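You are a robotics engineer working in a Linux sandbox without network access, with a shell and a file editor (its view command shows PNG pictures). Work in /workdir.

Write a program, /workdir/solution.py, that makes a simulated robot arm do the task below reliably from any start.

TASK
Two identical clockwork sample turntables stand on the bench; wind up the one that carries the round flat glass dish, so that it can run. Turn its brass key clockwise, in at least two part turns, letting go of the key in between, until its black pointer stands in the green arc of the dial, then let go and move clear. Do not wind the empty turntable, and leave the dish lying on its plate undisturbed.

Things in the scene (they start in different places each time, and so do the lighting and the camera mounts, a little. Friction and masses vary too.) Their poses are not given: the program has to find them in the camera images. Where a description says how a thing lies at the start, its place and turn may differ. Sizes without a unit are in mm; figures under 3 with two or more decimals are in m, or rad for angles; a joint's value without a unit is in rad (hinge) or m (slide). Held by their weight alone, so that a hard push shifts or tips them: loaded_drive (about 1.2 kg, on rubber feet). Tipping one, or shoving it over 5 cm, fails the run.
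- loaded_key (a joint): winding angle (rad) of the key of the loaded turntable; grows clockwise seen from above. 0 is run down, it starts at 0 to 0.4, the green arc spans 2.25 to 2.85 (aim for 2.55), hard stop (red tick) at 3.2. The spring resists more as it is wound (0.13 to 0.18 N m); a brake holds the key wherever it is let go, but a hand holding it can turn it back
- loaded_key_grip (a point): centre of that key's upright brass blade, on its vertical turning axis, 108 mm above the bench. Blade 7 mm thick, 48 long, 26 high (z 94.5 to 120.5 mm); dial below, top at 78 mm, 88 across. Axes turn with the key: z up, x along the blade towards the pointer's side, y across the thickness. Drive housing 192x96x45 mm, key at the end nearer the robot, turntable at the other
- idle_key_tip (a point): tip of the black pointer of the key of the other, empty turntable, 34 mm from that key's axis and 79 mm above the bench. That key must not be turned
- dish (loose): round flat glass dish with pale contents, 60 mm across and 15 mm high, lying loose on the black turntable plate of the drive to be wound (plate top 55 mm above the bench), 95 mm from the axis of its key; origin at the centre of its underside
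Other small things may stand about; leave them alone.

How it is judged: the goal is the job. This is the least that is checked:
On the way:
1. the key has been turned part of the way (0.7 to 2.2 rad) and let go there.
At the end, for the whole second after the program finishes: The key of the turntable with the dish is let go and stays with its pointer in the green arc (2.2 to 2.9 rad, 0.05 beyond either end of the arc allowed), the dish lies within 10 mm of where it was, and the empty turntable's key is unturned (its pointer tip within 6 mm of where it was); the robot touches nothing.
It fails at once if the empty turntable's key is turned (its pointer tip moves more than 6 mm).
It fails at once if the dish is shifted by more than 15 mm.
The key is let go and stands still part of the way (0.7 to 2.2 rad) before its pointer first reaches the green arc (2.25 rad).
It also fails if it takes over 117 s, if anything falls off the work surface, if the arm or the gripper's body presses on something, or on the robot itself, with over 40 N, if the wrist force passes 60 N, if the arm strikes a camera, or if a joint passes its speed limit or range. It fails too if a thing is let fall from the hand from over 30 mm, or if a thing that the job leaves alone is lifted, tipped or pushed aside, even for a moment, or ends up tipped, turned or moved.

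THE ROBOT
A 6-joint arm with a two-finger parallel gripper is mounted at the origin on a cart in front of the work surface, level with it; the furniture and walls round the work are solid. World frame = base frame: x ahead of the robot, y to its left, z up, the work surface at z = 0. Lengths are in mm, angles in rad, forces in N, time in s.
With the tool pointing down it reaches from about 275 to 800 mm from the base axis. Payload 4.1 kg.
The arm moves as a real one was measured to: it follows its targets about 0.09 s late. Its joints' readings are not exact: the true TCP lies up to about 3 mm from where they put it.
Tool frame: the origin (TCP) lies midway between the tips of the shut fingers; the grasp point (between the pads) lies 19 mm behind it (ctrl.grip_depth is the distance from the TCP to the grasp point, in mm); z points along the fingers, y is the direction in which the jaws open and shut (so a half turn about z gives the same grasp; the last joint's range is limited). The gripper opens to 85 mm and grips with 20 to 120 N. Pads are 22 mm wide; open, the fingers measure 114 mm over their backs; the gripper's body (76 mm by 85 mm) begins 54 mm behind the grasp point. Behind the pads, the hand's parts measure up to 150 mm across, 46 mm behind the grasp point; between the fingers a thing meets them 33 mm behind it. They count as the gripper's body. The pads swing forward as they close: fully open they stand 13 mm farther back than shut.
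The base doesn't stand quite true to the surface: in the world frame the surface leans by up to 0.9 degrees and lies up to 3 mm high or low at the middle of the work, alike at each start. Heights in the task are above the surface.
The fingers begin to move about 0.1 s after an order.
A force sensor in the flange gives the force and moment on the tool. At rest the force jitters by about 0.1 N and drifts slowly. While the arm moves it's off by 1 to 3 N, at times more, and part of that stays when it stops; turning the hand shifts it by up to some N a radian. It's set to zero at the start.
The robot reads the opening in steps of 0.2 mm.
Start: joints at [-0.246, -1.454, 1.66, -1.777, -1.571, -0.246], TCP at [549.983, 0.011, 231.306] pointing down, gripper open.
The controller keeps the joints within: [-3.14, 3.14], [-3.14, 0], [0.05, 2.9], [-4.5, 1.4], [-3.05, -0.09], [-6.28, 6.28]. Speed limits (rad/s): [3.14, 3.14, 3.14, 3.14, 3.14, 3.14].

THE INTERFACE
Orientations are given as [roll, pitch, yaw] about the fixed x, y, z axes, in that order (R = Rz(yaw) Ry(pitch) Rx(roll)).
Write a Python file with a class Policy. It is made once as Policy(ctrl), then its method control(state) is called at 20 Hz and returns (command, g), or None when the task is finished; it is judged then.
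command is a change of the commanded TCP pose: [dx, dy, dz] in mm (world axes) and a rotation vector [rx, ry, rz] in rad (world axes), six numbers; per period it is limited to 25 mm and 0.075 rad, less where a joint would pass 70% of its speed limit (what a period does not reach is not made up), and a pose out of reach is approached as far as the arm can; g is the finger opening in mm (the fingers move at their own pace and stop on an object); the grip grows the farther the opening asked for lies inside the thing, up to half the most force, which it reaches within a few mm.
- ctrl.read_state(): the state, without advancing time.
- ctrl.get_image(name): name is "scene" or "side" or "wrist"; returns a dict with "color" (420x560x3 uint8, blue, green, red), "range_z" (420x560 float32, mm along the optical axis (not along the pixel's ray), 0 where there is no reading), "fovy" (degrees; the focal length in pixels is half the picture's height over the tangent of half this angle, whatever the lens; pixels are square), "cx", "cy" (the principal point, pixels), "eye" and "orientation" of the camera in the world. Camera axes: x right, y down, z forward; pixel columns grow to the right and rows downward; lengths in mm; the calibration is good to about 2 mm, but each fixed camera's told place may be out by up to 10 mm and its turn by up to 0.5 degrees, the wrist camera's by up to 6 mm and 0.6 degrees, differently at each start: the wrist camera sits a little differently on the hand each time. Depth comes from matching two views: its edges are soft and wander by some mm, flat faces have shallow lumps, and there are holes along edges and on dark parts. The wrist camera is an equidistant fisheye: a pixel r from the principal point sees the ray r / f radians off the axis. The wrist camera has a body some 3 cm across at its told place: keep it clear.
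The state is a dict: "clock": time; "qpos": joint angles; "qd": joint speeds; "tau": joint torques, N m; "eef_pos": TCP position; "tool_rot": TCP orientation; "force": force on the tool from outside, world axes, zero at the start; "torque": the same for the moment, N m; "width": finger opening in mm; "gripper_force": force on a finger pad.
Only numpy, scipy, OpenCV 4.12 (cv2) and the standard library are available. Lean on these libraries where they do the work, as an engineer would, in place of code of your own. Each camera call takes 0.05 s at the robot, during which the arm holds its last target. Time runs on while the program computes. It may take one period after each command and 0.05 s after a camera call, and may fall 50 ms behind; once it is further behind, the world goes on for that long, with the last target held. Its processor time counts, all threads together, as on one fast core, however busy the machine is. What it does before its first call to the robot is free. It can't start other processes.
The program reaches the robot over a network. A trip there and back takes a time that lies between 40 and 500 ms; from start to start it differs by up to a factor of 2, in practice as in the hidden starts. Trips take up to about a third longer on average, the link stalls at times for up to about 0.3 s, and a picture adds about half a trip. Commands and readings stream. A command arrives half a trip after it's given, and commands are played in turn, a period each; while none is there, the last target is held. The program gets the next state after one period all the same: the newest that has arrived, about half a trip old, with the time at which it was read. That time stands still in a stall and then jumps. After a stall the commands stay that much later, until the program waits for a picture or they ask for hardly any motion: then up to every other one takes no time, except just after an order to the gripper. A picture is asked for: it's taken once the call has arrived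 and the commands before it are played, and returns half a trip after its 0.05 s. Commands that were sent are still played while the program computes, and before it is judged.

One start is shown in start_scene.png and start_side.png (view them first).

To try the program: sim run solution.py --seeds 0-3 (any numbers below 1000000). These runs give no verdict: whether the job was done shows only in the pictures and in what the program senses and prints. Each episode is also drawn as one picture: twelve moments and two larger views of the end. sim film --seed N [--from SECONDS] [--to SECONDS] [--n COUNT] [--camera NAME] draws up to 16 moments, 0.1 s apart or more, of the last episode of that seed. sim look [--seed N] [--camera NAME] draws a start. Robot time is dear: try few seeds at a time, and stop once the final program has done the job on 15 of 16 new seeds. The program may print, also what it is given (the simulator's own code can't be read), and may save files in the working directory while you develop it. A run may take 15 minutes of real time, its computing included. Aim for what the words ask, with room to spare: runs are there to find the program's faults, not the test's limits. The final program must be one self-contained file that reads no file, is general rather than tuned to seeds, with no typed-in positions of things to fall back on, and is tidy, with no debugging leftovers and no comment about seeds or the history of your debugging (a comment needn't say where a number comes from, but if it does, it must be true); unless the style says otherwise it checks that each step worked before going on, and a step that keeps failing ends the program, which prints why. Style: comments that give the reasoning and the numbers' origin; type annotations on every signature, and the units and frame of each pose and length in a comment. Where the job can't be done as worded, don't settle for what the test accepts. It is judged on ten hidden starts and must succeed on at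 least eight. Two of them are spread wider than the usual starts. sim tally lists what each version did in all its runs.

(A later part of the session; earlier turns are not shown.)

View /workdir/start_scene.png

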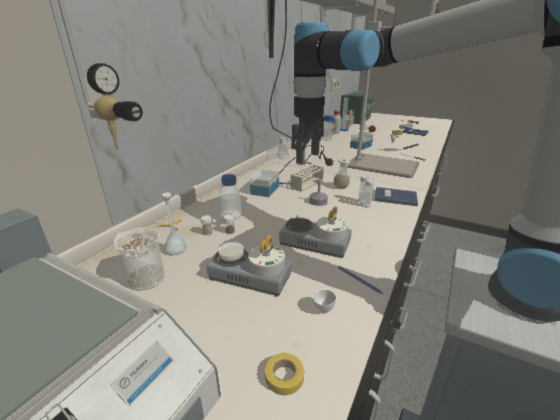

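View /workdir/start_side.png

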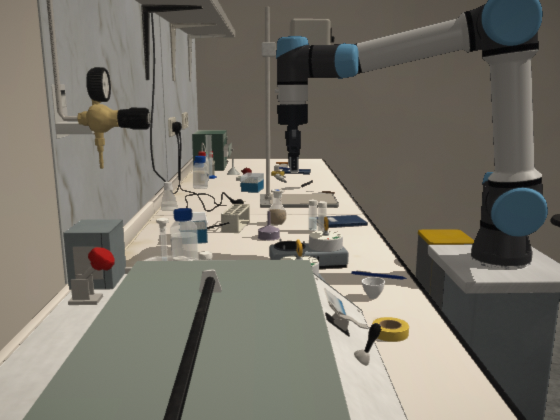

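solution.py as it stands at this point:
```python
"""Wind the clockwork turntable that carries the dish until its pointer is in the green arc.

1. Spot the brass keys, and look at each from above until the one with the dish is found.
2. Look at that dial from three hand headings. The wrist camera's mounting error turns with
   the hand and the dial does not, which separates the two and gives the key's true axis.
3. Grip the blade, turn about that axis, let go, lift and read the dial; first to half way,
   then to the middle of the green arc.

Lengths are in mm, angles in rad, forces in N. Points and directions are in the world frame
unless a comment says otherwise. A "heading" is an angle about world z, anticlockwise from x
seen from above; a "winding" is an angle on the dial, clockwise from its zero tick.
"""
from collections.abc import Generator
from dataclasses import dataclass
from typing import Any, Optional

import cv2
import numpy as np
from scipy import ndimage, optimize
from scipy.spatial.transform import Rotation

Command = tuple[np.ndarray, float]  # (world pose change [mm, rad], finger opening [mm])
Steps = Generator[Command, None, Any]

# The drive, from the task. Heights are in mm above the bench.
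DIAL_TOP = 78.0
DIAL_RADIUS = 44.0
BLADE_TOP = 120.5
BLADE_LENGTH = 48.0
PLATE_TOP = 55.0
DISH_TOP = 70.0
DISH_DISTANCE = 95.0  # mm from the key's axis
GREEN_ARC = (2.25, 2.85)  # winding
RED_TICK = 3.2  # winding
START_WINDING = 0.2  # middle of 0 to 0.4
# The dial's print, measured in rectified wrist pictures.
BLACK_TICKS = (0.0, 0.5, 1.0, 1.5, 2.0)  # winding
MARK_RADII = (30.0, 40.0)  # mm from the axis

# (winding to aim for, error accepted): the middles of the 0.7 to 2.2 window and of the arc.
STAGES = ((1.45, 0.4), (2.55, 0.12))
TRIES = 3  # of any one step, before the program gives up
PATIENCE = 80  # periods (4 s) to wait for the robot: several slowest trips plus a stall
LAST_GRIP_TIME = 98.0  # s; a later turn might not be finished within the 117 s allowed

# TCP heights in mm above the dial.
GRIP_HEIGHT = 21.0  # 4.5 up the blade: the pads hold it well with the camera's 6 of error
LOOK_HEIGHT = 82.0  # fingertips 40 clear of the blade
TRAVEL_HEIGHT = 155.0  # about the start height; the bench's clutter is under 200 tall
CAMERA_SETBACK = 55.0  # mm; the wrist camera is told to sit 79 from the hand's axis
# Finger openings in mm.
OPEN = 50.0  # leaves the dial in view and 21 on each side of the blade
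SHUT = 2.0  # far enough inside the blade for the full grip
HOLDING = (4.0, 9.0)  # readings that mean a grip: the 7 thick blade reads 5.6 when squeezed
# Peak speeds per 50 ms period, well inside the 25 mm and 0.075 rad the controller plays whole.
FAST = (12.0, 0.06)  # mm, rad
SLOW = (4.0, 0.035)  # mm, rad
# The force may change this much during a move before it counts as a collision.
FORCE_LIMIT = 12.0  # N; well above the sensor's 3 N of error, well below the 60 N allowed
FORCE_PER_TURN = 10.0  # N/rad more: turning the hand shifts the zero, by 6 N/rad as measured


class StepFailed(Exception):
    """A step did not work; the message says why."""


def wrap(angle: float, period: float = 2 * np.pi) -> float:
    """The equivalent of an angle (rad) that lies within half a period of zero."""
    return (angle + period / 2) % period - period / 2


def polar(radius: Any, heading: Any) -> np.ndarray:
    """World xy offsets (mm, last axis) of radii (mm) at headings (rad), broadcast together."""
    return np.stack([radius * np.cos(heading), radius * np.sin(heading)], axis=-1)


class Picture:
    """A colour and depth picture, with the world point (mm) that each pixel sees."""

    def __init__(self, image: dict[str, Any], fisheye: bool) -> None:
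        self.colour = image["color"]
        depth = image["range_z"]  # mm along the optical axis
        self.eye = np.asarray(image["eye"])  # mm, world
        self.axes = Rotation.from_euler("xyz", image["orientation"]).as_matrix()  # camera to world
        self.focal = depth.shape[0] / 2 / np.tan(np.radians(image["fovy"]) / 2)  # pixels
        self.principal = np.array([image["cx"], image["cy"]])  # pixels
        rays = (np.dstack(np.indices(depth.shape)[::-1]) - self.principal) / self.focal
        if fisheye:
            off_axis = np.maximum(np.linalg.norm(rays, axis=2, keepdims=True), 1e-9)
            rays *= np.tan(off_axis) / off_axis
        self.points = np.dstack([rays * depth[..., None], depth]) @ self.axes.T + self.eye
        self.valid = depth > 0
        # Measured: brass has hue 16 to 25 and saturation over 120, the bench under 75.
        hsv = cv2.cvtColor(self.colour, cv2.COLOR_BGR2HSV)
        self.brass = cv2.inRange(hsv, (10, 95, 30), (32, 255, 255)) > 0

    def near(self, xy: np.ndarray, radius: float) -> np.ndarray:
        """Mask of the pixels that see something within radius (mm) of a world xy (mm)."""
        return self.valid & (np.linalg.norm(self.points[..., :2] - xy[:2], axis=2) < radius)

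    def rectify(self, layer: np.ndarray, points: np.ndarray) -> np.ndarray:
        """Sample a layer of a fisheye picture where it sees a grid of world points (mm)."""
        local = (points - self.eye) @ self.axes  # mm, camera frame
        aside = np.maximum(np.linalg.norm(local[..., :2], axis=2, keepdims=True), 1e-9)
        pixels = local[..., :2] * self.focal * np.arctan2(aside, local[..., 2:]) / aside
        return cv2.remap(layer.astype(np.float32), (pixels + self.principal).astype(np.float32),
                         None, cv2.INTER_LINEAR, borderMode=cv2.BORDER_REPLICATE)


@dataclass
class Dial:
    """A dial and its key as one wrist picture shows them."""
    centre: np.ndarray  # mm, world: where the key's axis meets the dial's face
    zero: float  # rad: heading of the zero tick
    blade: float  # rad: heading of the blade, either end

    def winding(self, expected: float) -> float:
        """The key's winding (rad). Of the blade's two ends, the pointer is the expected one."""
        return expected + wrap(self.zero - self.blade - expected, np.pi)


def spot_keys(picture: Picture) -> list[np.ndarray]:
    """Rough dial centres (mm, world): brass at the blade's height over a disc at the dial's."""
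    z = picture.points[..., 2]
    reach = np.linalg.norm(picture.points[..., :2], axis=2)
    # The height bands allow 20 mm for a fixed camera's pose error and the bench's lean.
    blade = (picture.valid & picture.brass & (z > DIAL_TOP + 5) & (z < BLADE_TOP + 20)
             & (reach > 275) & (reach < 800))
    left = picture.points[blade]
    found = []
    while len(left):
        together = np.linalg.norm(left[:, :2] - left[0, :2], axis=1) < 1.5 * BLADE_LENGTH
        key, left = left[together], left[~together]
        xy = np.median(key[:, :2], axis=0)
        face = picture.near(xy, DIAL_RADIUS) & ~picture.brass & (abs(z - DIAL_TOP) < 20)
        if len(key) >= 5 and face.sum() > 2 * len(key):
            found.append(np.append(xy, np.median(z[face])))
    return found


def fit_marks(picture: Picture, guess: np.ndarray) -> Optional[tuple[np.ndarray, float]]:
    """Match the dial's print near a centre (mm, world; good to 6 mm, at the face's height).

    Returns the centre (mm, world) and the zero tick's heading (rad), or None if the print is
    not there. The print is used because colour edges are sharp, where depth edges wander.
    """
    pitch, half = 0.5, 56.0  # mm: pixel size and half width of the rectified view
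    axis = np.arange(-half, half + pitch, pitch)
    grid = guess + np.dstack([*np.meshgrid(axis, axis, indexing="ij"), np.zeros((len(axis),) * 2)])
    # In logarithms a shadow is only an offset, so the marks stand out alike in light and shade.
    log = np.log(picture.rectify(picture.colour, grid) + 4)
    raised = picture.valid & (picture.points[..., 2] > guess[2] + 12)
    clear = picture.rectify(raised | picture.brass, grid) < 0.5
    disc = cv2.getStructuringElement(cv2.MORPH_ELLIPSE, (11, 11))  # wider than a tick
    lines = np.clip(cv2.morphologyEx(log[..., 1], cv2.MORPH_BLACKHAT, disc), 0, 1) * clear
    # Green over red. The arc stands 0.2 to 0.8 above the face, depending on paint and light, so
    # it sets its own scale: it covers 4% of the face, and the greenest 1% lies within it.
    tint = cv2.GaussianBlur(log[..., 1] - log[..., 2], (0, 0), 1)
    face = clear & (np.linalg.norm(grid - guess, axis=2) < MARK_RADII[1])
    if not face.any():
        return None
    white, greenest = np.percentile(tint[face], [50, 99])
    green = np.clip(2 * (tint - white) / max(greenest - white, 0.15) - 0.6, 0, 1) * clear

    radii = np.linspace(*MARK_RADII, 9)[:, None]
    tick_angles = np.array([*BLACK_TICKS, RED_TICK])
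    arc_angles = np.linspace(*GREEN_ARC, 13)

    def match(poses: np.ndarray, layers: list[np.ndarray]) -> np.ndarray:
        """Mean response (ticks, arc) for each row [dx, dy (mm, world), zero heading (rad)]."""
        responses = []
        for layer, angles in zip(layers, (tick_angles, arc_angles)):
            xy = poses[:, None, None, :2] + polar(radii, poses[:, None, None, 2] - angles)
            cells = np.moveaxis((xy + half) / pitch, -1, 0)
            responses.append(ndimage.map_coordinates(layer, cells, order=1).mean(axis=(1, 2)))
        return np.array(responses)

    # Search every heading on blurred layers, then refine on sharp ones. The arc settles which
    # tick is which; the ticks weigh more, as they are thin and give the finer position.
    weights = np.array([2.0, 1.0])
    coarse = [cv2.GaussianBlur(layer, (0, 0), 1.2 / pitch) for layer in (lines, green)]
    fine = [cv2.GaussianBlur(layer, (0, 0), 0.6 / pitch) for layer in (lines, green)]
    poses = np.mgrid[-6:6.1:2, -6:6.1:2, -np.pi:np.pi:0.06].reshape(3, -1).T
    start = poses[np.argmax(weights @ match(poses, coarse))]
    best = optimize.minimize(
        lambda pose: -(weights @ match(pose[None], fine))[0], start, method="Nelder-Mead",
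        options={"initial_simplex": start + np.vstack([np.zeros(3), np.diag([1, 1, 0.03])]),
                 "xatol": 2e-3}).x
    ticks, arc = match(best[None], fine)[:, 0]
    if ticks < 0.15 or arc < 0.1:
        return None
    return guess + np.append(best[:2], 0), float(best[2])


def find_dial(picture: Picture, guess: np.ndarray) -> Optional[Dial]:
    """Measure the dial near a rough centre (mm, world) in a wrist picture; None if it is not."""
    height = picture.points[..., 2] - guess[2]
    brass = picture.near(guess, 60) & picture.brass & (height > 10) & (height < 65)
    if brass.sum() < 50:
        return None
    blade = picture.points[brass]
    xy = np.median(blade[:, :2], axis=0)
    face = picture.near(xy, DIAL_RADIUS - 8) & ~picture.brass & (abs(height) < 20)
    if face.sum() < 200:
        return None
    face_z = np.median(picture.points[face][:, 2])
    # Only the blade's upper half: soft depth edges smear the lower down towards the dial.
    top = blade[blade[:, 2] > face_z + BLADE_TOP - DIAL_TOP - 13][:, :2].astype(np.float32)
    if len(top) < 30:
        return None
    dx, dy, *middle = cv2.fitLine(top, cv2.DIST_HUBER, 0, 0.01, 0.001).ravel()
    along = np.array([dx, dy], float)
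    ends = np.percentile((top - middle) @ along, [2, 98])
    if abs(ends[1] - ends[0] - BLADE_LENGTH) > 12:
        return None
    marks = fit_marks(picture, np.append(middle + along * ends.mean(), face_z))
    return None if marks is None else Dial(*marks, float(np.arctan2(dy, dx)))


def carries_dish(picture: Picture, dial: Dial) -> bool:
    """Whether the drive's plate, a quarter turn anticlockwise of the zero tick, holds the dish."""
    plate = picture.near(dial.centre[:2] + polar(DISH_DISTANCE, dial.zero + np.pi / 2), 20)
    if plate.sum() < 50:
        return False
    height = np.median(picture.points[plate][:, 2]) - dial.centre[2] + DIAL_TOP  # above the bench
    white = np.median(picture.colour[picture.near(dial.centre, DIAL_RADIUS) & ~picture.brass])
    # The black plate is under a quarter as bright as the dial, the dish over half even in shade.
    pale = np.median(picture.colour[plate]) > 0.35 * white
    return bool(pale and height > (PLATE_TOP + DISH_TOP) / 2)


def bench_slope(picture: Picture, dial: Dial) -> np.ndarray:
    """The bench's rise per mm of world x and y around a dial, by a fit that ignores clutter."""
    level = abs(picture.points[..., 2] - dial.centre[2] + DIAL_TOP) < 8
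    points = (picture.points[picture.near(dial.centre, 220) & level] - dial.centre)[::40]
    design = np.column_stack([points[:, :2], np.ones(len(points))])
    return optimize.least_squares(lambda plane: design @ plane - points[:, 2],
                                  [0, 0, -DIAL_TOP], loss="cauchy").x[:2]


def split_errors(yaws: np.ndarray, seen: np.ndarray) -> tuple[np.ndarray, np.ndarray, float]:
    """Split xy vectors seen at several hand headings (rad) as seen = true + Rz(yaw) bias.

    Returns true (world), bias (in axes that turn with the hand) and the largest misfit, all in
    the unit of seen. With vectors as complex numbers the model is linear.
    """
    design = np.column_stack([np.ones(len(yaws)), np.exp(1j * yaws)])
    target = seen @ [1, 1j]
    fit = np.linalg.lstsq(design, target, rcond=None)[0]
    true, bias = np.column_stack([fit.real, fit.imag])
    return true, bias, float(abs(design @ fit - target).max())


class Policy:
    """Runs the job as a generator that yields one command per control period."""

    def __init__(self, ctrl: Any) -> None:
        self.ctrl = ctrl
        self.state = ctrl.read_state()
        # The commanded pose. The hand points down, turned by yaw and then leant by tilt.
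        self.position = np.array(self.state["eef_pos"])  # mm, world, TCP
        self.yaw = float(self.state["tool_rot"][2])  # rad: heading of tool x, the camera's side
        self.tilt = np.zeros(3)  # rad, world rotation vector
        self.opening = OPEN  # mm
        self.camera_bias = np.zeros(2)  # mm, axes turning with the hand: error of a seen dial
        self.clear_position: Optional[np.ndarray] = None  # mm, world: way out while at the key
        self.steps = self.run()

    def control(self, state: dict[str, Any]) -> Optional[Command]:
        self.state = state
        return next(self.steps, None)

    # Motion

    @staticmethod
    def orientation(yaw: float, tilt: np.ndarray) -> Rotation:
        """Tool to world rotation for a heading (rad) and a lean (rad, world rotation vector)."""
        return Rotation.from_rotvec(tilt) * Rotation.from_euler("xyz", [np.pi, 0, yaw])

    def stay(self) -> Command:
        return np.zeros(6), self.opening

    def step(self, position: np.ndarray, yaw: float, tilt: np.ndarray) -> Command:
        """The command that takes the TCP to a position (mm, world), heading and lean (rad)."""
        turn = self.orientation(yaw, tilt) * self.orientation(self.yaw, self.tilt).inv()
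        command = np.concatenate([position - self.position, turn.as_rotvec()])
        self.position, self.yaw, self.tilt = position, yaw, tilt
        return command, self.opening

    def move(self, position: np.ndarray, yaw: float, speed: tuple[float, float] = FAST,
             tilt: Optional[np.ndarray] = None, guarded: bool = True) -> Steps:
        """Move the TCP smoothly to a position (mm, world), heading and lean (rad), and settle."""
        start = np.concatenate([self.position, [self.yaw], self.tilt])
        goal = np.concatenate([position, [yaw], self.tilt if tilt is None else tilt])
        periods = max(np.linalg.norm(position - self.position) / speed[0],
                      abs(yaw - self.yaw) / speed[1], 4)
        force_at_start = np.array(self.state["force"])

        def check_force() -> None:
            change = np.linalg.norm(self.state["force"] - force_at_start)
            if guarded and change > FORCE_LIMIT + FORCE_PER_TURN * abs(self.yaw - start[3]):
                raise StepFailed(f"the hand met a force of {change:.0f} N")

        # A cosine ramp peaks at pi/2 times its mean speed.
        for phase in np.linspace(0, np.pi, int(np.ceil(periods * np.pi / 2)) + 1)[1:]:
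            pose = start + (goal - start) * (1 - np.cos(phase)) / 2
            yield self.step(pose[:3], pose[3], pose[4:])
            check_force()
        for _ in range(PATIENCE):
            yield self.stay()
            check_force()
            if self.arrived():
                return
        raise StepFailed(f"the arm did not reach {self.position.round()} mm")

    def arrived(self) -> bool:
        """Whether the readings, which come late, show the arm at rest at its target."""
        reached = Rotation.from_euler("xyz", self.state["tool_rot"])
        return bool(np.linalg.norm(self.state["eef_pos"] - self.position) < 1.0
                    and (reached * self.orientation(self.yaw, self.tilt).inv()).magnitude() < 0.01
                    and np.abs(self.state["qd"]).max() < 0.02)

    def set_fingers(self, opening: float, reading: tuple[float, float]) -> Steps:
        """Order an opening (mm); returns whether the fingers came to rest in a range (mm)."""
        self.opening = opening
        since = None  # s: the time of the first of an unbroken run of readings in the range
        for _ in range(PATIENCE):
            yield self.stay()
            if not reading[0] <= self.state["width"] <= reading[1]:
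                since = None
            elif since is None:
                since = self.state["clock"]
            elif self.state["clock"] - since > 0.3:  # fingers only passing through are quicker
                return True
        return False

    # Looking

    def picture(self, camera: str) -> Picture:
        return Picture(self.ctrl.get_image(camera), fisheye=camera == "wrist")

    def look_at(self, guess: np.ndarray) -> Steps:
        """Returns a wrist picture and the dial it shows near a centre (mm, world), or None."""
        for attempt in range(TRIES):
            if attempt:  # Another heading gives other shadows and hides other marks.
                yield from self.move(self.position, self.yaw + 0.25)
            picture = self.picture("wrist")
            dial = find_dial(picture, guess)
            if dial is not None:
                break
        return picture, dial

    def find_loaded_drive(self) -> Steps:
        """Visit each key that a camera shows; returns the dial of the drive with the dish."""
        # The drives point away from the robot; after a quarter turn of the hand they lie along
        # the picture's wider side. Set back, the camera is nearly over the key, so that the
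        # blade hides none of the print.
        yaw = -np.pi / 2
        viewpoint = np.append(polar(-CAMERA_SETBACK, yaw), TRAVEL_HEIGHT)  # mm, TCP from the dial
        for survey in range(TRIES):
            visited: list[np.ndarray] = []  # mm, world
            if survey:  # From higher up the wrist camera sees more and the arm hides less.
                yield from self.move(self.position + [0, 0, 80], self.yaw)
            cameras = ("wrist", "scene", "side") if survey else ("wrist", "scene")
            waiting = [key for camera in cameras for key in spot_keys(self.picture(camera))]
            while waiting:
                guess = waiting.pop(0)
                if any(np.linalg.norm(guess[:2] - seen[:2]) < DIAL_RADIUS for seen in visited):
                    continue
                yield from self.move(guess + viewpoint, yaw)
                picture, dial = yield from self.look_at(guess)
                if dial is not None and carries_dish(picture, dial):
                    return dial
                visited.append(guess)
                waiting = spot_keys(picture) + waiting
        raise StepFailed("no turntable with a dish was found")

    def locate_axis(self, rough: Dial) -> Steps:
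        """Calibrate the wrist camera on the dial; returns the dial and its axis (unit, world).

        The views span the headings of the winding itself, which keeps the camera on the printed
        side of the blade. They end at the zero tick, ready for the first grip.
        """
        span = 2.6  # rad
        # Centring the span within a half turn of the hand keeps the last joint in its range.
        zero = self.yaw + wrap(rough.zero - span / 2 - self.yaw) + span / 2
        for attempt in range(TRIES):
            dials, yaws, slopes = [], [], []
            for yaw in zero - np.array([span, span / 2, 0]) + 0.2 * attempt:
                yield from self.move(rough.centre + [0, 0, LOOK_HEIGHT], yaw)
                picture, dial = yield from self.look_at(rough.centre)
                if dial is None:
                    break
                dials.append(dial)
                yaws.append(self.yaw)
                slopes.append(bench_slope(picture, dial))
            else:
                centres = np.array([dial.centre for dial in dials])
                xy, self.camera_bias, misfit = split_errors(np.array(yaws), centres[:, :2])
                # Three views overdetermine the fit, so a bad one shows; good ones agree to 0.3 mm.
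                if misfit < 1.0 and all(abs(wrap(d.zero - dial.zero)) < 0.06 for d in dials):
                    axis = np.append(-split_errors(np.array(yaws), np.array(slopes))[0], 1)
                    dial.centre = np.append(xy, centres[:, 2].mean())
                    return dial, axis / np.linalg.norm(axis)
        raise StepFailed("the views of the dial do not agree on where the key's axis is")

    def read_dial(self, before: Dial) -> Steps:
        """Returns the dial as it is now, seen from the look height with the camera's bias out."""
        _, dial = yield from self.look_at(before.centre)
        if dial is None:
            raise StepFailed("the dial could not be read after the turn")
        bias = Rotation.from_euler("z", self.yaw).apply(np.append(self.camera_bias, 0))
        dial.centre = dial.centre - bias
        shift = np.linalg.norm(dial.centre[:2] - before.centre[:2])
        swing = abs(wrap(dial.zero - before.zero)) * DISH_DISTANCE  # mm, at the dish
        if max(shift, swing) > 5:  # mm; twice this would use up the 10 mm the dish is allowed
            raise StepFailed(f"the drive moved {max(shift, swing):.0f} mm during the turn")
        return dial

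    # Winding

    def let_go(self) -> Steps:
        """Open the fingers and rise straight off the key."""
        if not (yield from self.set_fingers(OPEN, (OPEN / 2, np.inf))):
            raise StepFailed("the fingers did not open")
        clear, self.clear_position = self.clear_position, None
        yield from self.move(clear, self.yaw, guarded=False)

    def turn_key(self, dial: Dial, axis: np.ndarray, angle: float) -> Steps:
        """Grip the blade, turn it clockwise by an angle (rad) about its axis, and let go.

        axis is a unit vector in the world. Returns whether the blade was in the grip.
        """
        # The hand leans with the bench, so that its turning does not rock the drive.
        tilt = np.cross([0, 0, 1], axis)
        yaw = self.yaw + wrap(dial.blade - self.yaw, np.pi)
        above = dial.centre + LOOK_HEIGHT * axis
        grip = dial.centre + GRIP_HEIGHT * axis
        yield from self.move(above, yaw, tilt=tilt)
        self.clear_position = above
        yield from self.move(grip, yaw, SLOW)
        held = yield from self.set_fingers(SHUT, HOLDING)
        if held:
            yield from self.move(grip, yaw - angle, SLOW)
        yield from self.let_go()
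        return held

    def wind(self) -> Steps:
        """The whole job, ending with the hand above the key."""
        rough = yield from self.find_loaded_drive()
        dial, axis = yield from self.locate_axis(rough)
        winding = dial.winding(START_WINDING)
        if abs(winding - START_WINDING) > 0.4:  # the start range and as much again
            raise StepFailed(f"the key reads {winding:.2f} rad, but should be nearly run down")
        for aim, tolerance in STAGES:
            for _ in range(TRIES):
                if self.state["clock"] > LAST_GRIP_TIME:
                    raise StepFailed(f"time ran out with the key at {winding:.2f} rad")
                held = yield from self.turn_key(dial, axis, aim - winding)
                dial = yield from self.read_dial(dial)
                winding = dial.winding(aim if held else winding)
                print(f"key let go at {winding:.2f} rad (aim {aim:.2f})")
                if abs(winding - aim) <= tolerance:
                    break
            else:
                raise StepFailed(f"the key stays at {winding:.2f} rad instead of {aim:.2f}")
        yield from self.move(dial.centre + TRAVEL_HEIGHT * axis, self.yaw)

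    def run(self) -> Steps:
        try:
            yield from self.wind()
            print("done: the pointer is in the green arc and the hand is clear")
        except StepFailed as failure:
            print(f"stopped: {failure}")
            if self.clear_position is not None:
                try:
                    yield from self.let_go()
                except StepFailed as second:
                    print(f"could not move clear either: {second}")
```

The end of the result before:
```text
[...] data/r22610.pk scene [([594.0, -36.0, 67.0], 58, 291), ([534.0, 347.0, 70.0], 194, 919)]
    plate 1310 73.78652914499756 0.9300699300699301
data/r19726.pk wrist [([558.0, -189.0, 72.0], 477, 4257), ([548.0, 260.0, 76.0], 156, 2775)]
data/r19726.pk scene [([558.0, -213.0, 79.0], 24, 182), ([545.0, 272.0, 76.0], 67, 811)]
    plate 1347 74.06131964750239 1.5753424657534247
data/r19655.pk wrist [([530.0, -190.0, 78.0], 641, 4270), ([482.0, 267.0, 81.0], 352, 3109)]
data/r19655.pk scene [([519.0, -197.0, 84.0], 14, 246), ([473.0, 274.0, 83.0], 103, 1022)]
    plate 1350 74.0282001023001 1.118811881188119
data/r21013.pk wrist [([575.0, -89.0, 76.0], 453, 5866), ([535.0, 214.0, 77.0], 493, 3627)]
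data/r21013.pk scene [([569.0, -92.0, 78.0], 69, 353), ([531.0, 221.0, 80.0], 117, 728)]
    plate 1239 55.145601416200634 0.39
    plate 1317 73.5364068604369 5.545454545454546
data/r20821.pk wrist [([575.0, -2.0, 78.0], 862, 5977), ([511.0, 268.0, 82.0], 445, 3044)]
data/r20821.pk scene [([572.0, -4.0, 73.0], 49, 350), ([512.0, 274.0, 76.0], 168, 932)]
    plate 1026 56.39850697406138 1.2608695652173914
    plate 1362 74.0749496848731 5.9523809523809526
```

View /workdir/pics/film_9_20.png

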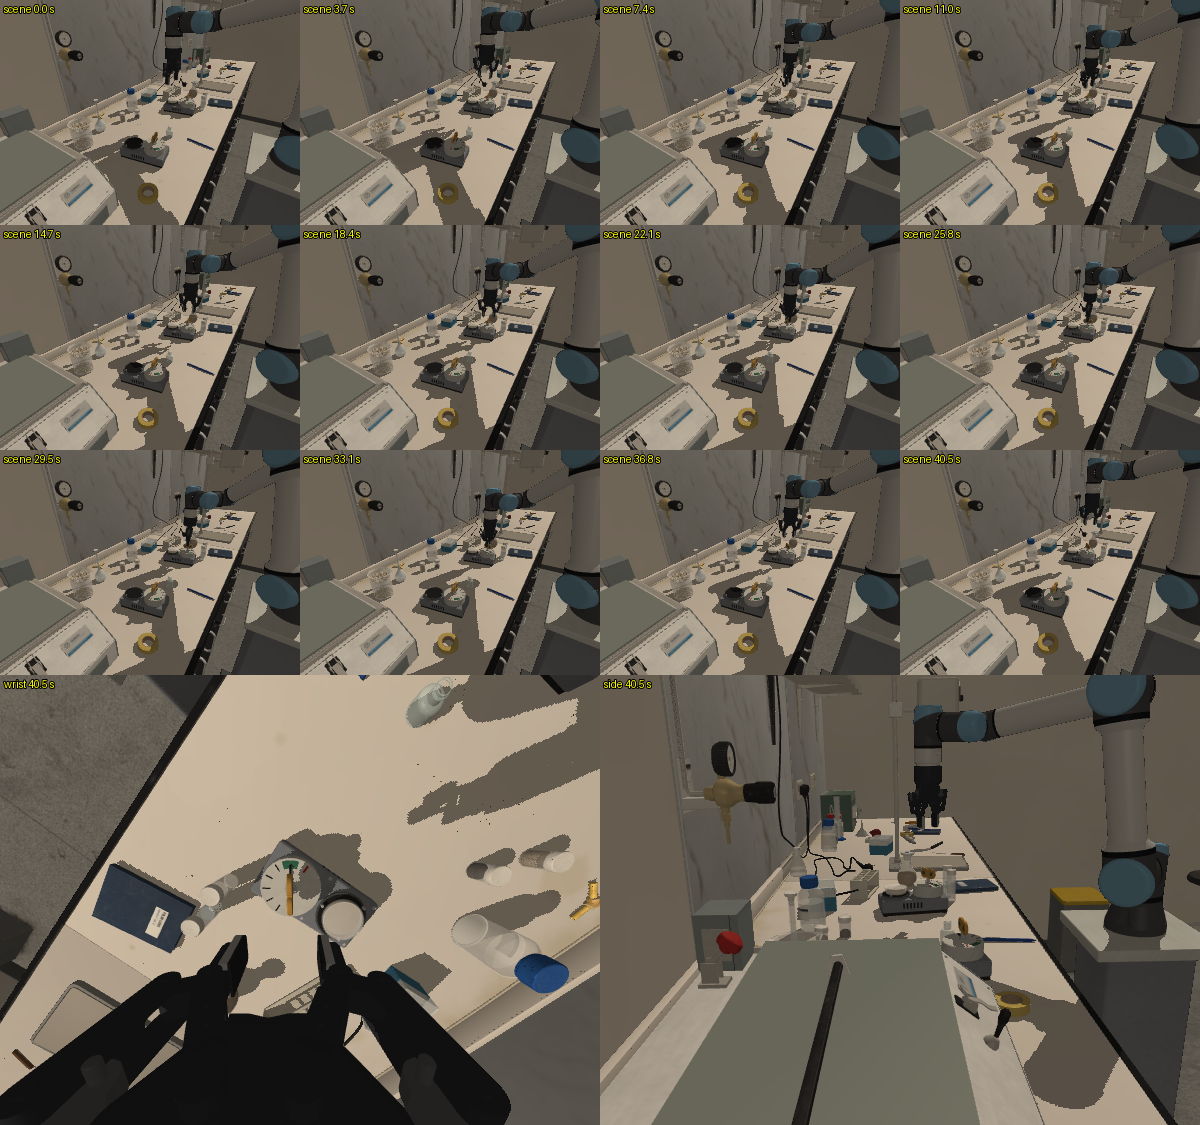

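```bash
cd /workdir; python3 - <<'E'
s=open('solution.py').read()
a=s.index("    plate = picture.near(dial.centre[:2]"); b=s.index("def bench_slope")
s=s[:a]+'''    height = picture.points[..., 2] - dial.centre[2] + DIAL_TOP  # mm above the bench
    low = height < DIAL_TOP + 8  # leaves out the key and the hand
    plate = low & picture.near(dial.centre[:2] + polar(DISH_DISTANCE, dial.zero + np.pi / 2), 20)
    if plate.sum() < 50:
        return False
    white = np.median(picture.colour[low & picture.near(dial.centre, DIAL_RADIUS)])
    # The dish is about as bright as the dial, half that in shade; the black plate is far darker.
    pale = np.median(picture.colour[plate]) > 0.35 * white
    return bool(pale and np.median(height[plate]) > (PLATE_TOP + DISH_TOP) / 2)


'''+s[b:]
open('solution.py','w').write(s)
import pickle,numpy as np,solution as S,glob,cv2
for f in glob.glob('data/r*.pk'):
    pics,tr=pickle.load(open(f,'rb'))
    for n,im,st in pics[2:4]:
        p=S.Picture(im,True)
        for k in S.spot_keys(p):
            if abs(np.linalg.norm(k[:2]-st['eef_pos'][:2])-55)<15:
                d=S.find_dial(p,k); low=p.points[...,2]<d.centre[2]+8; pl=low&p.near(d.centre[:2]+S.polar(95,d.zero+np.pi/2),20)
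                print(S.carries_dish(p,d),pl.sum(),np.median(p.points[pl][:,2])-d.centre[2]+78,np.median(p.colour[pl])/np.median(p.colour[p.near(d.centre,44)&low]))
E
sed -n '25,65p;255,460p' solution.py; awk 'length>100' solution.py
```

```text
True 1310 73.78652914499756 0.8580645161290322
True 1347 74.06131964750239 1.4556962025316456
True 1350 74.0282001023001 1.0272727272727273
False 1239 55.145601416200634 0.3577981651376147
True 1317 73.5364068604369 1.1844660194174756
False 1026 56.39850697406138 0.35365853658536583
True 1362 74.0749496848731 1.6025641025641026
# The drive, from the task. Heights are in mm above the bench.
DIAL_TOP = 78.0
DIAL_RADIUS = 44.0
BLADE_TOP = 120.5
BLADE_LENGTH = 48.0
PLATE_TOP = 55.0
DISH_TOP = 70.0
DISH_DISTANCE = 95.0  # mm from the key's axis
GREEN_ARC = (2.25, 2.85)  # winding
RED_TICK = 3.2  # winding
START_WINDING = 0.2  # middle of 0 to 0.4
# The dial's print, measured in rectified wrist pictures.
BLACK_TICKS = (0.0, 0.5, 1.0, 1.5, 2.0)  # winding
MARK_RADII = (30.0, 40.0)  # mm from the axis

# (winding to aim for, error accepted): the middles of the 0.7 to 2.2 window and of the arc.
STAGES = ((1.45, 0.4), (2.55, 0.12))
TRIES = 3  # of any one step, before the program gives up
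PATIENCE = 80  # periods (4 s) to wait for the robot: several slowest trips plus a stall
LAST_GRIP_TIME = 98.0  # s; a later turn might not be finished within the 117 s allowed

# TCP heights in mm above the dial.
GRIP_HEIGHT = 21.0  # 4.5 up the blade: the pads hold it well with the camera's 6 of error
LOOK_HEIGHT = 82.0  # fingertips 40 clear of the blade
TRAVEL_HEIGHT = 155.0  # about the start height; the bench's clutter is under 200 tall
CAMERA_SETBACK = 55.0  # mm; the wrist camera is told to sit 79 from the hand's axis
# Finger openings in mm.
OPEN = 50.0  # leaves the dial in view and 21 on each side of the blade
SHUT = 2.0  # far enough inside the blade for the full grip
HOLDING = (4.0, 9.0)  # readings that mean a grip: the 7 thick blade reads 5.6 when squeezed
# Peak speeds per 50 ms period, well inside the 25 mm and 0.075 rad the controller plays whole.
FAST = (12.0, 0.06)  # mm, rad
SLOW = (4.0, 0.035)  # mm, rad
# The force may change this much during a move before it counts as a collision.
FORCE_LIMIT = 12.0  # N; well above the sensor's 3 N of error, well below the 60 N allowed
FORCE_PER_TURN = 10.0  # N/rad more: turning the hand shifts the zero, by 6 N/rad as measured


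class StepFailed(Exception):
    """A step did not work; the message says why."""

class Policy:
    """Runs the job as a generator that yields one command per control period."""

    def __init__(self, ctrl: Any) -> None:
        self.ctrl = ctrl
        self.state = ctrl.read_state()
        # The commanded pose. The hand points down, turned by yaw and then leant by tilt.
        self.position = np.array(self.state["eef_pos"])  # mm, world, TCP
        self.yaw = float(self.state["tool_rot"][2])  # rad: heading of tool x, the camera's side
        self.tilt = np.zeros(3)  # rad, world rotation vector
        self.opening = OPEN  # mm
        self.camera_bias = np.zeros(2)  # mm, axes turning with the hand: error of a seen dial
        self.clear_position: Optional[np.ndarray] = None  # mm, world: way out while at the key
        self.steps = self.run()

    def control(self, state: dict[str, Any]) -> Optional[Command]:
        self.state = state
        return next(self.steps, None)

    # Motion

    @staticmethod
    def orientation(yaw: float, tilt: np.ndarray) -> Rotation:
        """Tool to world rotation for a heading (rad) and a lean (rad, world rotation vector)."""
        return Rotation.from_rotvec(tilt) * Rotation.from_euler("xyz", [np.pi, 0, yaw])

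    def stay(self) -> Command:
        return np.zeros(6), self.opening

    def step(self, position: np.ndarray, yaw: float, tilt: np.ndarray) -> Command:
        """The command that takes the TCP to a position (mm, world), heading and lean (rad)."""
        turn = self.orientation(yaw, tilt) * self.orientation(self.yaw, self.tilt).inv()
        command = np.concatenate([position - self.position, turn.as_rotvec()])
        self.position, self.yaw, self.tilt = position, yaw, tilt
        return command, self.opening

    def move(self, position: np.ndarray, yaw: float, speed: tuple[float, float] = FAST,
             tilt: Optional[np.ndarray] = None, guarded: bool = True) -> Steps:
        """Move the TCP smoothly to a position (mm, world), heading and lean (rad), and settle."""
        start = np.concatenate([self.position, [self.yaw], self.tilt])
        goal = np.concatenate([position, [yaw], self.tilt if tilt is None else tilt])
        periods = max(np.linalg.norm(position - self.position) / speed[0],
                      abs(yaw - self.yaw) / speed[1], 4)
        force_at_start = np.array(self.state["force"])

        def check_force() -> None:
            change = np.linalg.norm(self.state["force"] - force_at_start)
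            if guarded and change > FORCE_LIMIT + FORCE_PER_TURN * abs(self.yaw - start[3]):
                raise StepFailed(f"the hand met a force of {change:.0f} N")

        # A cosine ramp peaks at pi/2 times its mean speed.
        for phase in np.linspace(0, np.pi, int(np.ceil(periods * np.pi / 2)) + 1)[1:]:
            pose = start + (goal - start) * (1 - np.cos(phase)) / 2
            yield self.step(pose[:3], pose[3], pose[4:])
            check_force()
        for _ in range(PATIENCE):
            yield self.stay()
            check_force()
            if self.arrived():
                return
        raise StepFailed(f"the arm did not reach {self.position.round()} mm")

    def arrived(self) -> bool:
        """Whether the readings, which come late, show the arm at rest at its target."""
        reached = Rotation.from_euler("xyz", self.state["tool_rot"])
        return bool(np.linalg.norm(self.state["eef_pos"] - self.position) < 1.0
                    and (reached * self.orientation(self.yaw, self.tilt).inv()).magnitude() < 0.01
                    and np.abs(self.state["qd"]).max() < 0.02)

    def set_fingers(self, opening: float, reading: tuple[float, float]) -> Steps:
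        """Order an opening (mm); returns whether the fingers came to rest in a range (mm)."""
        self.opening = opening
        since = None  # s: the time of the first of an unbroken run of readings in the range
        for _ in range(PATIENCE):
            yield self.stay()
            if not reading[0] <= self.state["width"] <= reading[1]:
                since = None
            elif since is None:
                since = self.state["clock"]
            elif self.state["clock"] - since > 0.3:  # fingers only passing through are quicker
                return True
        return False

    # Looking

    def picture(self, camera: str) -> Picture:
        return Picture(self.ctrl.get_image(camera), fisheye=camera == "wrist")

    def look_at(self, guess: np.ndarray) -> Steps:
        """Returns a wrist picture and the dial it shows near a centre (mm, world), or None."""
        for attempt in range(TRIES):
            if attempt:  # Another heading gives other shadows and hides other marks.
                yield from self.move(self.position, self.yaw + 0.25)
            picture = self.picture("wrist")
            dial = find_dial(picture, guess)
            if dial is not None:
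                break
        return picture, dial

    def find_loaded_drive(self) -> Steps:
        """Visit each key that a camera shows; returns the dial of the drive with the dish."""
        # The drives point away from the robot; after a quarter turn of the hand they lie along
        # the picture's wider side. Set back, the camera is nearly over the key, so that the
        # blade hides none of the print.
        yaw = -np.pi / 2
        viewpoint = np.append(polar(-CAMERA_SETBACK, yaw), TRAVEL_HEIGHT)  # mm, TCP from the dial
        for survey in range(TRIES):
            visited: list[np.ndarray] = []  # mm, world
            if survey:  # From higher up the wrist camera sees more and the arm hides less.
                yield from self.move(self.position + [0, 0, 80], self.yaw)
            cameras = ("wrist", "scene", "side") if survey else ("wrist", "scene")
            waiting = [key for camera in cameras for key in spot_keys(self.picture(camera))]
            while waiting:
                guess = waiting.pop(0)
                if any(np.linalg.norm(guess[:2] - seen[:2]) < DIAL_RADIUS for seen in visited):
                    continue
                yield from self.move(guess + viewpoint, yaw)
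                picture, dial = yield from self.look_at(guess)
                if dial is not None and carries_dish(picture, dial):
                    return dial
                visited.append(guess)
                waiting = spot_keys(picture) + waiting
        raise StepFailed("no turntable with a dish was found")

    def locate_axis(self, rough: Dial) -> Steps:
        """Calibrate the wrist camera on the dial; returns the dial and its axis (unit, world).

        The views span the headings of the winding itself, which keeps the camera on the printed
        side of the blade. They end at the zero tick, ready for the first grip.
        """
        span = 2.6  # rad
        # Centring the span within a half turn of the hand keeps the last joint in its range.
        zero = self.yaw + wrap(rough.zero - span / 2 - self.yaw) + span / 2
        for attempt in range(TRIES):
            dials, yaws, slopes = [], [], []
            for yaw in zero - np.array([span, span / 2, 0]) + 0.2 * attempt:
                yield from self.move(rough.centre + [0, 0, LOOK_HEIGHT], yaw)
                picture, dial = yield from self.look_at(rough.centre)
                if dial is None:
                    break
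                dials.append(dial)
                yaws.append(self.yaw)
                slopes.append(bench_slope(picture, dial))
            else:
                centres = np.array([dial.centre for dial in dials])
                xy, self.camera_bias, misfit = split_errors(np.array(yaws), centres[:, :2])
                # Three views overdetermine the fit, so a bad one shows; good ones agree to 0.3 mm.
                if misfit < 1.0 and all(abs(wrap(d.zero - dial.zero)) < 0.06 for d in dials):
                    axis = np.append(-split_errors(np.array(yaws), np.array(slopes))[0], 1)
                    dial.centre = np.append(xy, centres[:, 2].mean())
                    return dial, axis / np.linalg.norm(axis)
        raise StepFailed("the views of the dial do not agree on where the key's axis is")

    def read_dial(self, before: Dial) -> Steps:
        """Returns the dial as it is now, seen from the look height with the camera's bias out."""
        _, dial = yield from self.look_at(before.centre)
        if dial is None:
            raise StepFailed("the dial could not be read after the turn")
        bias = Rotation.from_euler("z", self.yaw).apply(np.append(self.camera_bias, 0))
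        dial.centre = dial.centre - bias
        shift = np.linalg.norm(dial.centre[:2] - before.centre[:2])
        swing = abs(wrap(dial.zero - before.zero)) * DISH_DISTANCE  # mm, at the dish
        if max(shift, swing) > 5:  # mm; twice this would use up the 10 mm the dish is allowed
            raise StepFailed(f"the drive moved {max(shift, swing):.0f} mm during the turn")
        return dial

    # Winding

    def let_go(self) -> Steps:
        """Open the fingers and rise straight off the key."""
        if not (yield from self.set_fingers(OPEN, (OPEN / 2, np.inf))):
            raise StepFailed("the fingers did not open")
        clear, self.clear_position = self.clear_position, None
        yield from self.move(clear, self.yaw, guarded=False)

    def turn_key(self, dial: Dial, axis: np.ndarray, angle: float) -> Steps:
        """Grip the blade, turn it clockwise by an angle (rad) about its axis, and let go.

        axis is a unit vector in the world. Returns whether the blade was in the grip.
        """
        # The hand leans with the bench, so that its turning does not rock the drive.
        tilt = np.cross([0, 0, 1], axis)
        yaw = self.yaw + wrap(dial.blade - self.yaw, np.pi)
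        above = dial.centre + LOOK_HEIGHT * axis
        grip = dial.centre + GRIP_HEIGHT * axis
        yield from self.move(above, yaw, tilt=tilt)
        self.clear_position = above
        yield from self.move(grip, yaw, SLOW)
        held = yield from self.set_fingers(SHUT, HOLDING)
        if held:
            yield from self.move(grip, yaw - angle, SLOW)
        yield from self.let_go()
        return held

    def wind(self) -> Steps:
        """The whole job, ending with the hand above the key."""
        rough = yield from self.find_loaded_drive()
        dial, axis = yield from self.locate_axis(rough)
        winding = dial.winding(START_WINDING)
        if abs(winding - START_WINDING) > 0.4:  # the start range and as much again
            raise StepFailed(f"the key reads {winding:.2f} rad, but should be nearly run down")
        for aim, tolerance in STAGES:
            for _ in range(TRIES):
                if self.state["clock"] > LAST_GRIP_TIME:
                    raise StepFailed(f"time ran out with the key at {winding:.2f} rad")
                held = yield from self.turn_key(dial, axis, aim - winding)
```

```bash
cd /workdir; python3 - <<'E'
s=open('solution.py').read()
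a=s.index("    low = height < DIAL_TOP + 8"); b=s.index("def bench_slope")
s=s[:a]+'''    plate = picture.near(dial.centre[:2] + polar(DISH_DISTANCE, dial.zero + np.pi / 2), 20)
    plate &= height < DIAL_TOP + 8  # leaves out the hand
    # Height decides, not brightness: a lit black plate can look much like a dish in shade.
    return bool(plate.sum() >= 50 and np.median(height[plate]) > (PLATE_TOP + DISH_TOP) / 2)


'''+s[b:]
s=s.replace("# Height decides, not brightness: a lit black plate can look much like a dish in shade.","# Height decides, as the arm's shadow changes brightness but not depth.")
s=s.replace('''    def stay(self) -> Command:
''','''    def stay(self) -> Command:
        """The command that keeps the target pose."""
''')
s=s.replace("# the start range and as much again","# rad: the start range, and 0.2 on either side")
open('solution.py','w').write(s)
E
sim run solution.py --seeds 100-103
```

```text
seed 100: ran (38.58 s, 0.22 s of it while the program computed)
  peaks (forces smoothed over 0.04 s; joint_speed as a share of its limit): {'wrist_N': 2.54, 'joint_speed': 0.39}
  printed:
    key let go at 1.44 rad (aim 1.45)
    key let go at 2.55 rad (aim 2.55)
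    done: the pointer is in the green arc and the hand is clear
seed 101: ran (45.88 s, 0.25 s of it while the program computed)
  peaks (forces smoothed over 0.04 s; joint_speed as a share of its limit): {'wrist_N': 3.46, 'joint_speed': 0.48}
  printed:
    key let go at 1.43 rad (aim 1.45)
    key let go at 2.54 rad (aim 2.55)
    done: the pointer is in the green arc and the hand is clear
seed 102: ran (42.38 s, 0.19 s of it while the program computed)
  peaks (forces smoothed over 0.04 s; joint_speed as a share of its limit): {'wrist_N': 3.19, 'joint_speed': 0.37}
  printed:
    key let go at 1.44 rad (aim 1.45)
    key let go at 2.55 rad (aim 2.55)
    done: the pointer is in the green arc and the hand is clear
seed 103: ran (35.97 s, 0.17 s of it while the program computed)
  peaks (forces smoothed over 0.04 s; joint_speed as a share of its limit): {'wrist_N': 3.93, 'joint_speed': 0.4}
  printed:
    key let go at 1.45 rad (aim 1.45)
    key let go at 2.55 rad (aim 2.55)
    done: the pointer is in the green arc and the hand is clear
seed 100 drawn, picture: /workdir/pics/film_14_100.png
seed 101 drawn, picture: /workdir/pics/film_14_101.png
seed 102 drawn, picture: /workdir/pics/film_14_102.png
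seed 103 drawn, picture: /workdir/pics/film_14_103.png
4 run
```

```bash
cd /workdir; sim run solution.py --seeds 104-109 | grep -v drawn; sim run solution.py --seeds 110-115 | grep -v drawn; python3 - <<'E'
import cv2,glob,numpy as np
T=[]
for s in range(100,116):
    I=cv2.imread(glob.glob(f'pics/film_*_{s}.png')[0])[675+120:675+320,190:410]
    I=cv2.resize(I,None,fx=1.7,fy=1.7,interpolation=cv2.INTER_CUBIC); cv2.putText(I,str(s),(5,22),0,.7,(0,0,255),2); T.append(I)
cv2.imwrite('m.png',np.vstack([np.hstack(T[i:i+4]) for i in range(0,16,4)]))
E
```

View /workdir/m.png

```text
seed 104: ran (41.72 s, 0.24 s of it while the program computed)
  peaks (forces smoothed over 0.04 s; joint_speed as a share of its limit): {'wrist_N': 2.94, 'joint_speed': 0.39}
  printed:
    key let go at 1.43 rad (aim 1.45)
    key let go at 2.54 rad (aim 2.55)
    done: the pointer is in the green arc and the hand is clear
seed 105: ran (39.26 s, 0.23 s of it while the program computed)
  peaks (forces smoothed over 0.04 s; joint_speed as a share of its limit): {'wrist_N': 2.56, 'joint_speed': 0.49}
  printed:
    key let go at 1.42 rad (aim 1.45)
    key let go at 2.53 rad (aim 2.55)
    done: the pointer is in the green arc and the hand is clear
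seed 106: ran (42.39 s, 0.22 s of it while the program computed)
  peaks (forces smoothed over 0.04 s; joint_speed as a share of its limit): {'wrist_N': 2.87, 'joint_speed': 0.37}
  printed:
    key let go at 1.44 rad (aim 1.45)
    key let go at 2.55 rad (aim 2.55)
    done: the pointer is in the green arc and the hand is clear
seed 107: ran (38.06 s, 0.26 s of it while the program computed)
  peaks (forces smoothed over 0.04 s; joint_speed as a share of its limit): {'wrist_N': 3.04, 'joint_speed': 0.48}
  printed:
    key let go at 1.44 rad (aim 1.45)
    key let go at 2.53 rad (aim 2.55)
    done: the pointer is in the green arc and the hand is clear
seed 108: ran (45.88 s, 0.25 s of it while the program computed)
  peaks (forces smoothed over 0.04 s; joint_speed as a share of its limit): {'wrist_N': 4.48, 'joint_speed': 0.37}
  printed:
    key let go at 1.45 rad (aim 1.45)
    key let go at 2.55 rad (aim 2.55)
    done: the pointer is in the green arc and the hand is clear
seed 109: ran (39.15 s, 0.2 s of it while the program computed)
  peaks (forces smoothed over 0.04 s; joint_speed as a share of its limit): {'wrist_N': 2.78, 'joint_speed': 0.37}
  printed:
    key let go at 1.46 rad (aim 1.45)
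    key let go at 2.55 rad (aim 2.55)
    done: the pointer is in the green arc and the hand is clear
6 run
seed 110: ran (38.79 s, 0.22 s of it while the program computed)
  peaks (forces smoothed over 0.04 s; joint_speed as a share of its limit): {'wrist_N': 3.72, 'joint_speed': 0.49}
  printed:
    key let go at 1.43 rad (aim 1.45)
    key let go at 2.54 rad (aim 2.55)
    done: the pointer is in the green arc and the hand is clear
seed 111: ran (45.51 s, 0.26 s of it while the program computed)
  peaks (forces smoothed over 0.04 s; joint_speed as a share of its limit): {'wrist_N': 3.05, 'joint_speed': 0.37}
  printed:
    key let go at 1.44 rad (aim 1.45)
    key let go at 2.53 rad (aim 2.55)
    done: the pointer is in the green arc and the hand is clear
seed 112: ran (39.71 s, 0.3 s of it while the program computed)
  peaks (forces smoothed over 0.04 s; joint_speed as a share of its limit): {'wrist_N': 2.75, 'joint_speed': 0.5}
  printed:
    key let go at 1.45 rad (aim 1.45)
    key let go at 2.54 rad (aim 2.55)
    done: the pointer is in the green arc and the hand is clear
seed 113: ran (42.64 s, 0.2 s of it while the program computed)
  peaks (forces smoothed over 0.04 s; joint_speed as a share of its limit): {'wrist_N': 2.81, 'joint_speed': 0.48}
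  printed:
    key let go at 1.45 rad (aim 1.45)
    key let go at 2.54 rad (aim 2.55)
    done: the pointer is in the green arc and the hand is clear
seed 114: ran (41.98 s, 0.38 s of it while the program computed)
  peaks (forces smoothed over 0.04 s; joint_speed as a share of its limit): {'wrist_N': 3.97, 'joint_speed': 0.49}
  printed:
    key let go at 1.45 rad (aim 1.45)
    key let go at 2.55 rad (aim 2.55)
    done: the pointer is in the green arc and the hand is clear
seed 115: ran (46.77 s, 0.17 s of it while the program computed)
  peaks (forces smoothed over 0.04 s; joint_speed as a share of its limit): {'wrist_N': 6.62, 'joint_speed': 0.49}
  printed:
    key let go at 1.45 rad (aim 1.45)
    key let go at 2.55 rad (aim 2.55)
    done: the pointer is in the green arc and the hand is clear
6 run
```

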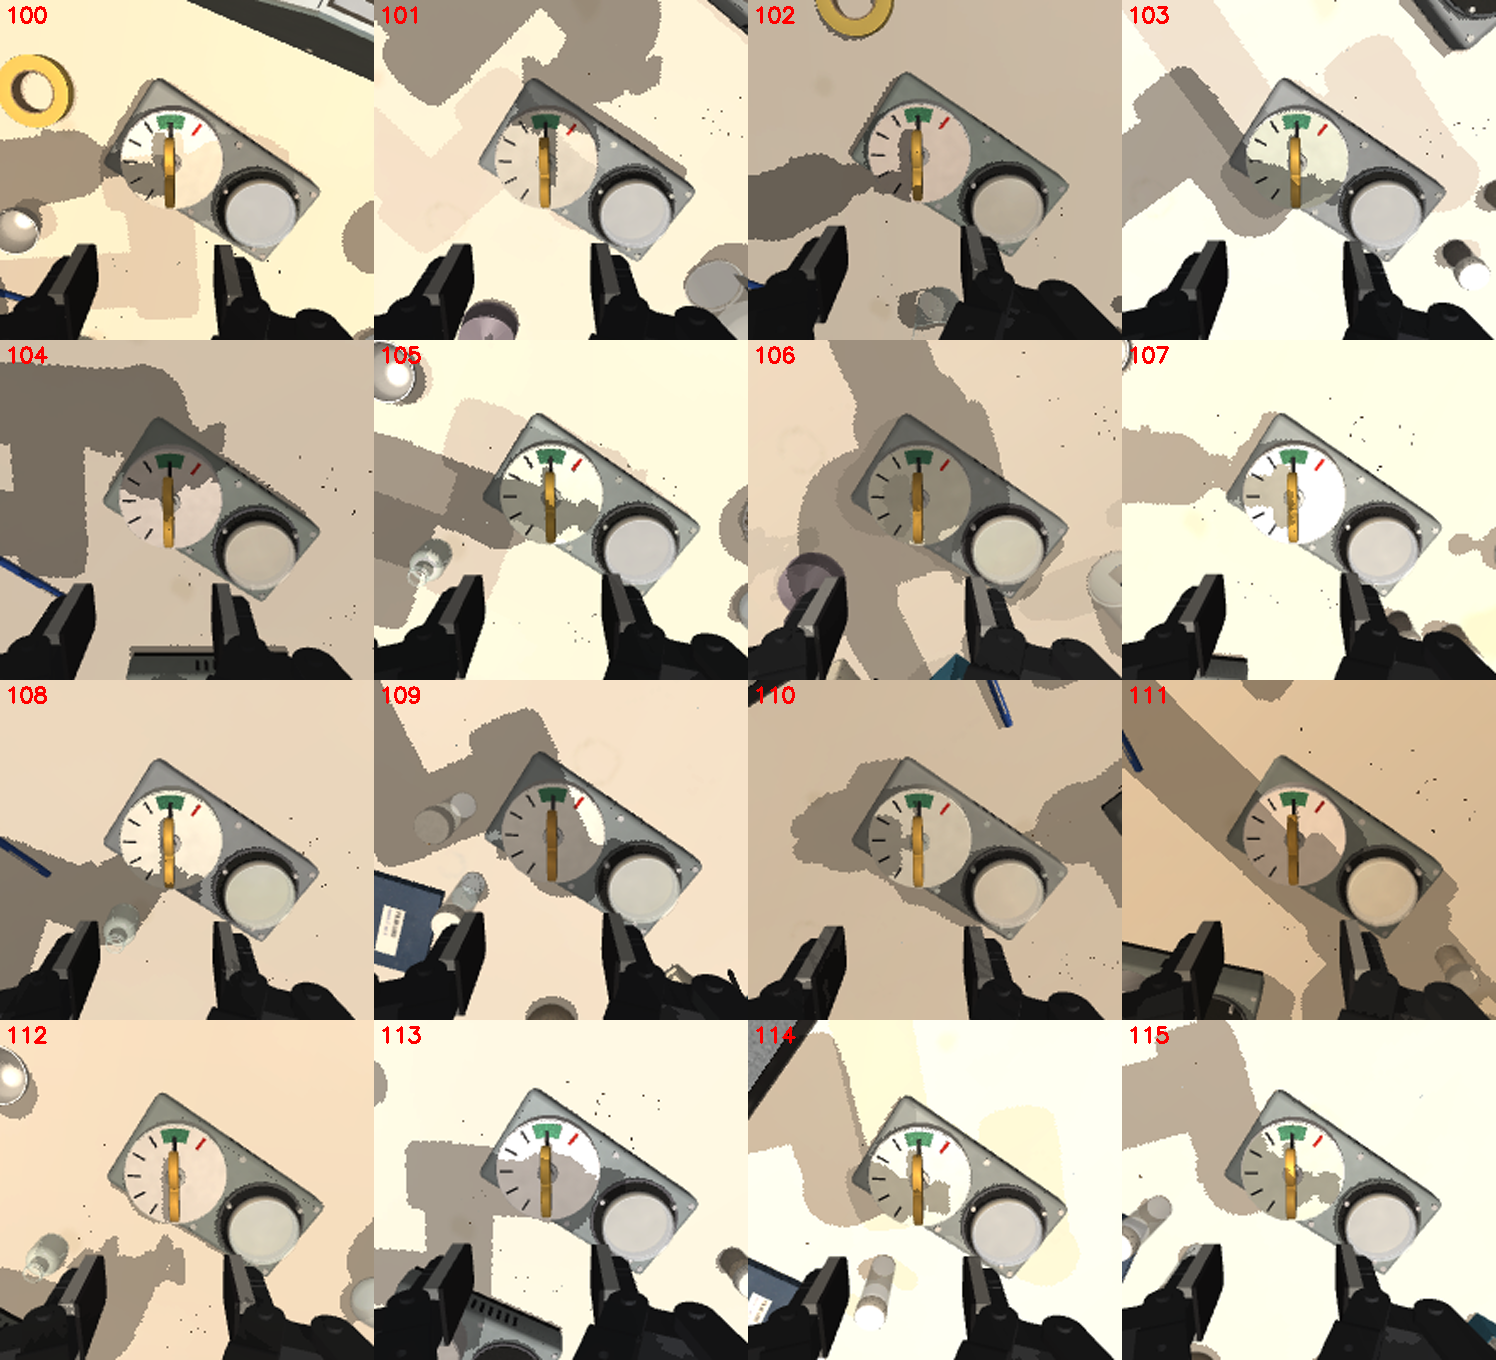

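```bash
cd /workdir; sim film --seed 115 --from 20 --to 44 --n 16 --camera wrist; cp $(ls -t pics/* | head -1) m.png; sim tally; rm -f sdbg.py t2.py; python3 -m py_compile solution.py; grep -n "open(\|seed\|pickle" solution.py
```

View /workdir/m.png

```text
picture: /workdir/pics/part_0_115.png
version 1, explore.py: 2 runs, on seeds 0-1; peak wrist force 2 N, highest fall 0 mm, largest shift of a thing to be left alone 0 mm
version 2, explore.py: 2 runs, on seeds 10-11; peak wrist force 2 N, highest fall 0 mm, largest shift of a thing to be left alone 0 mm
version 3, dev.py: 2 runs, on seeds 0-1; peak wrist force 3 N, highest fall 0 mm, largest shift of a thing to be left alone 0 mm
version 4, dev.py: 4 runs, on seeds 1,20,35,38; peak wrist force 4 N, highest fall 0 mm, largest shift of a thing to be left alone 0 mm
version 5, solution.py as it stands: 16 runs, on seeds 100-115; peak wrist force 7 N, highest fall 0 mm, largest shift of a thing to be left alone 1 mm
```

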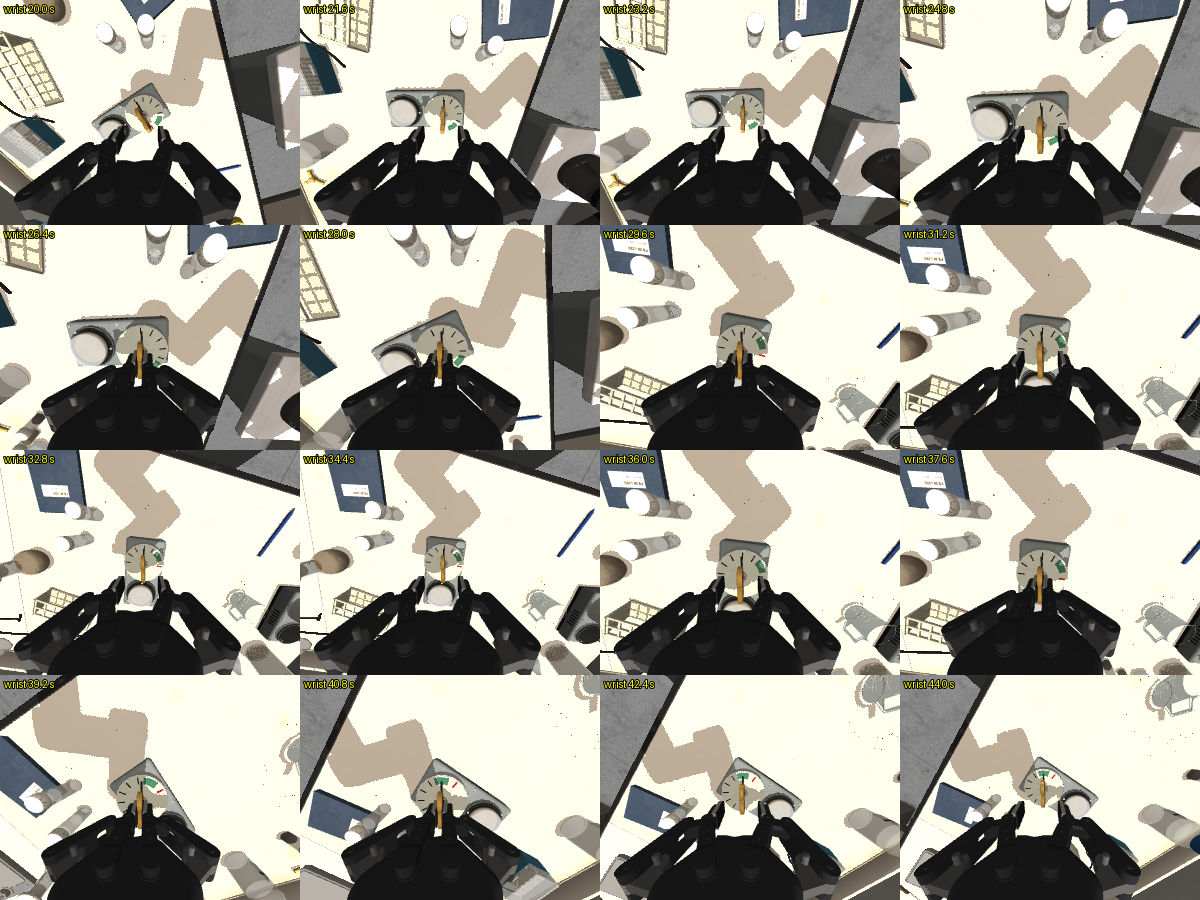

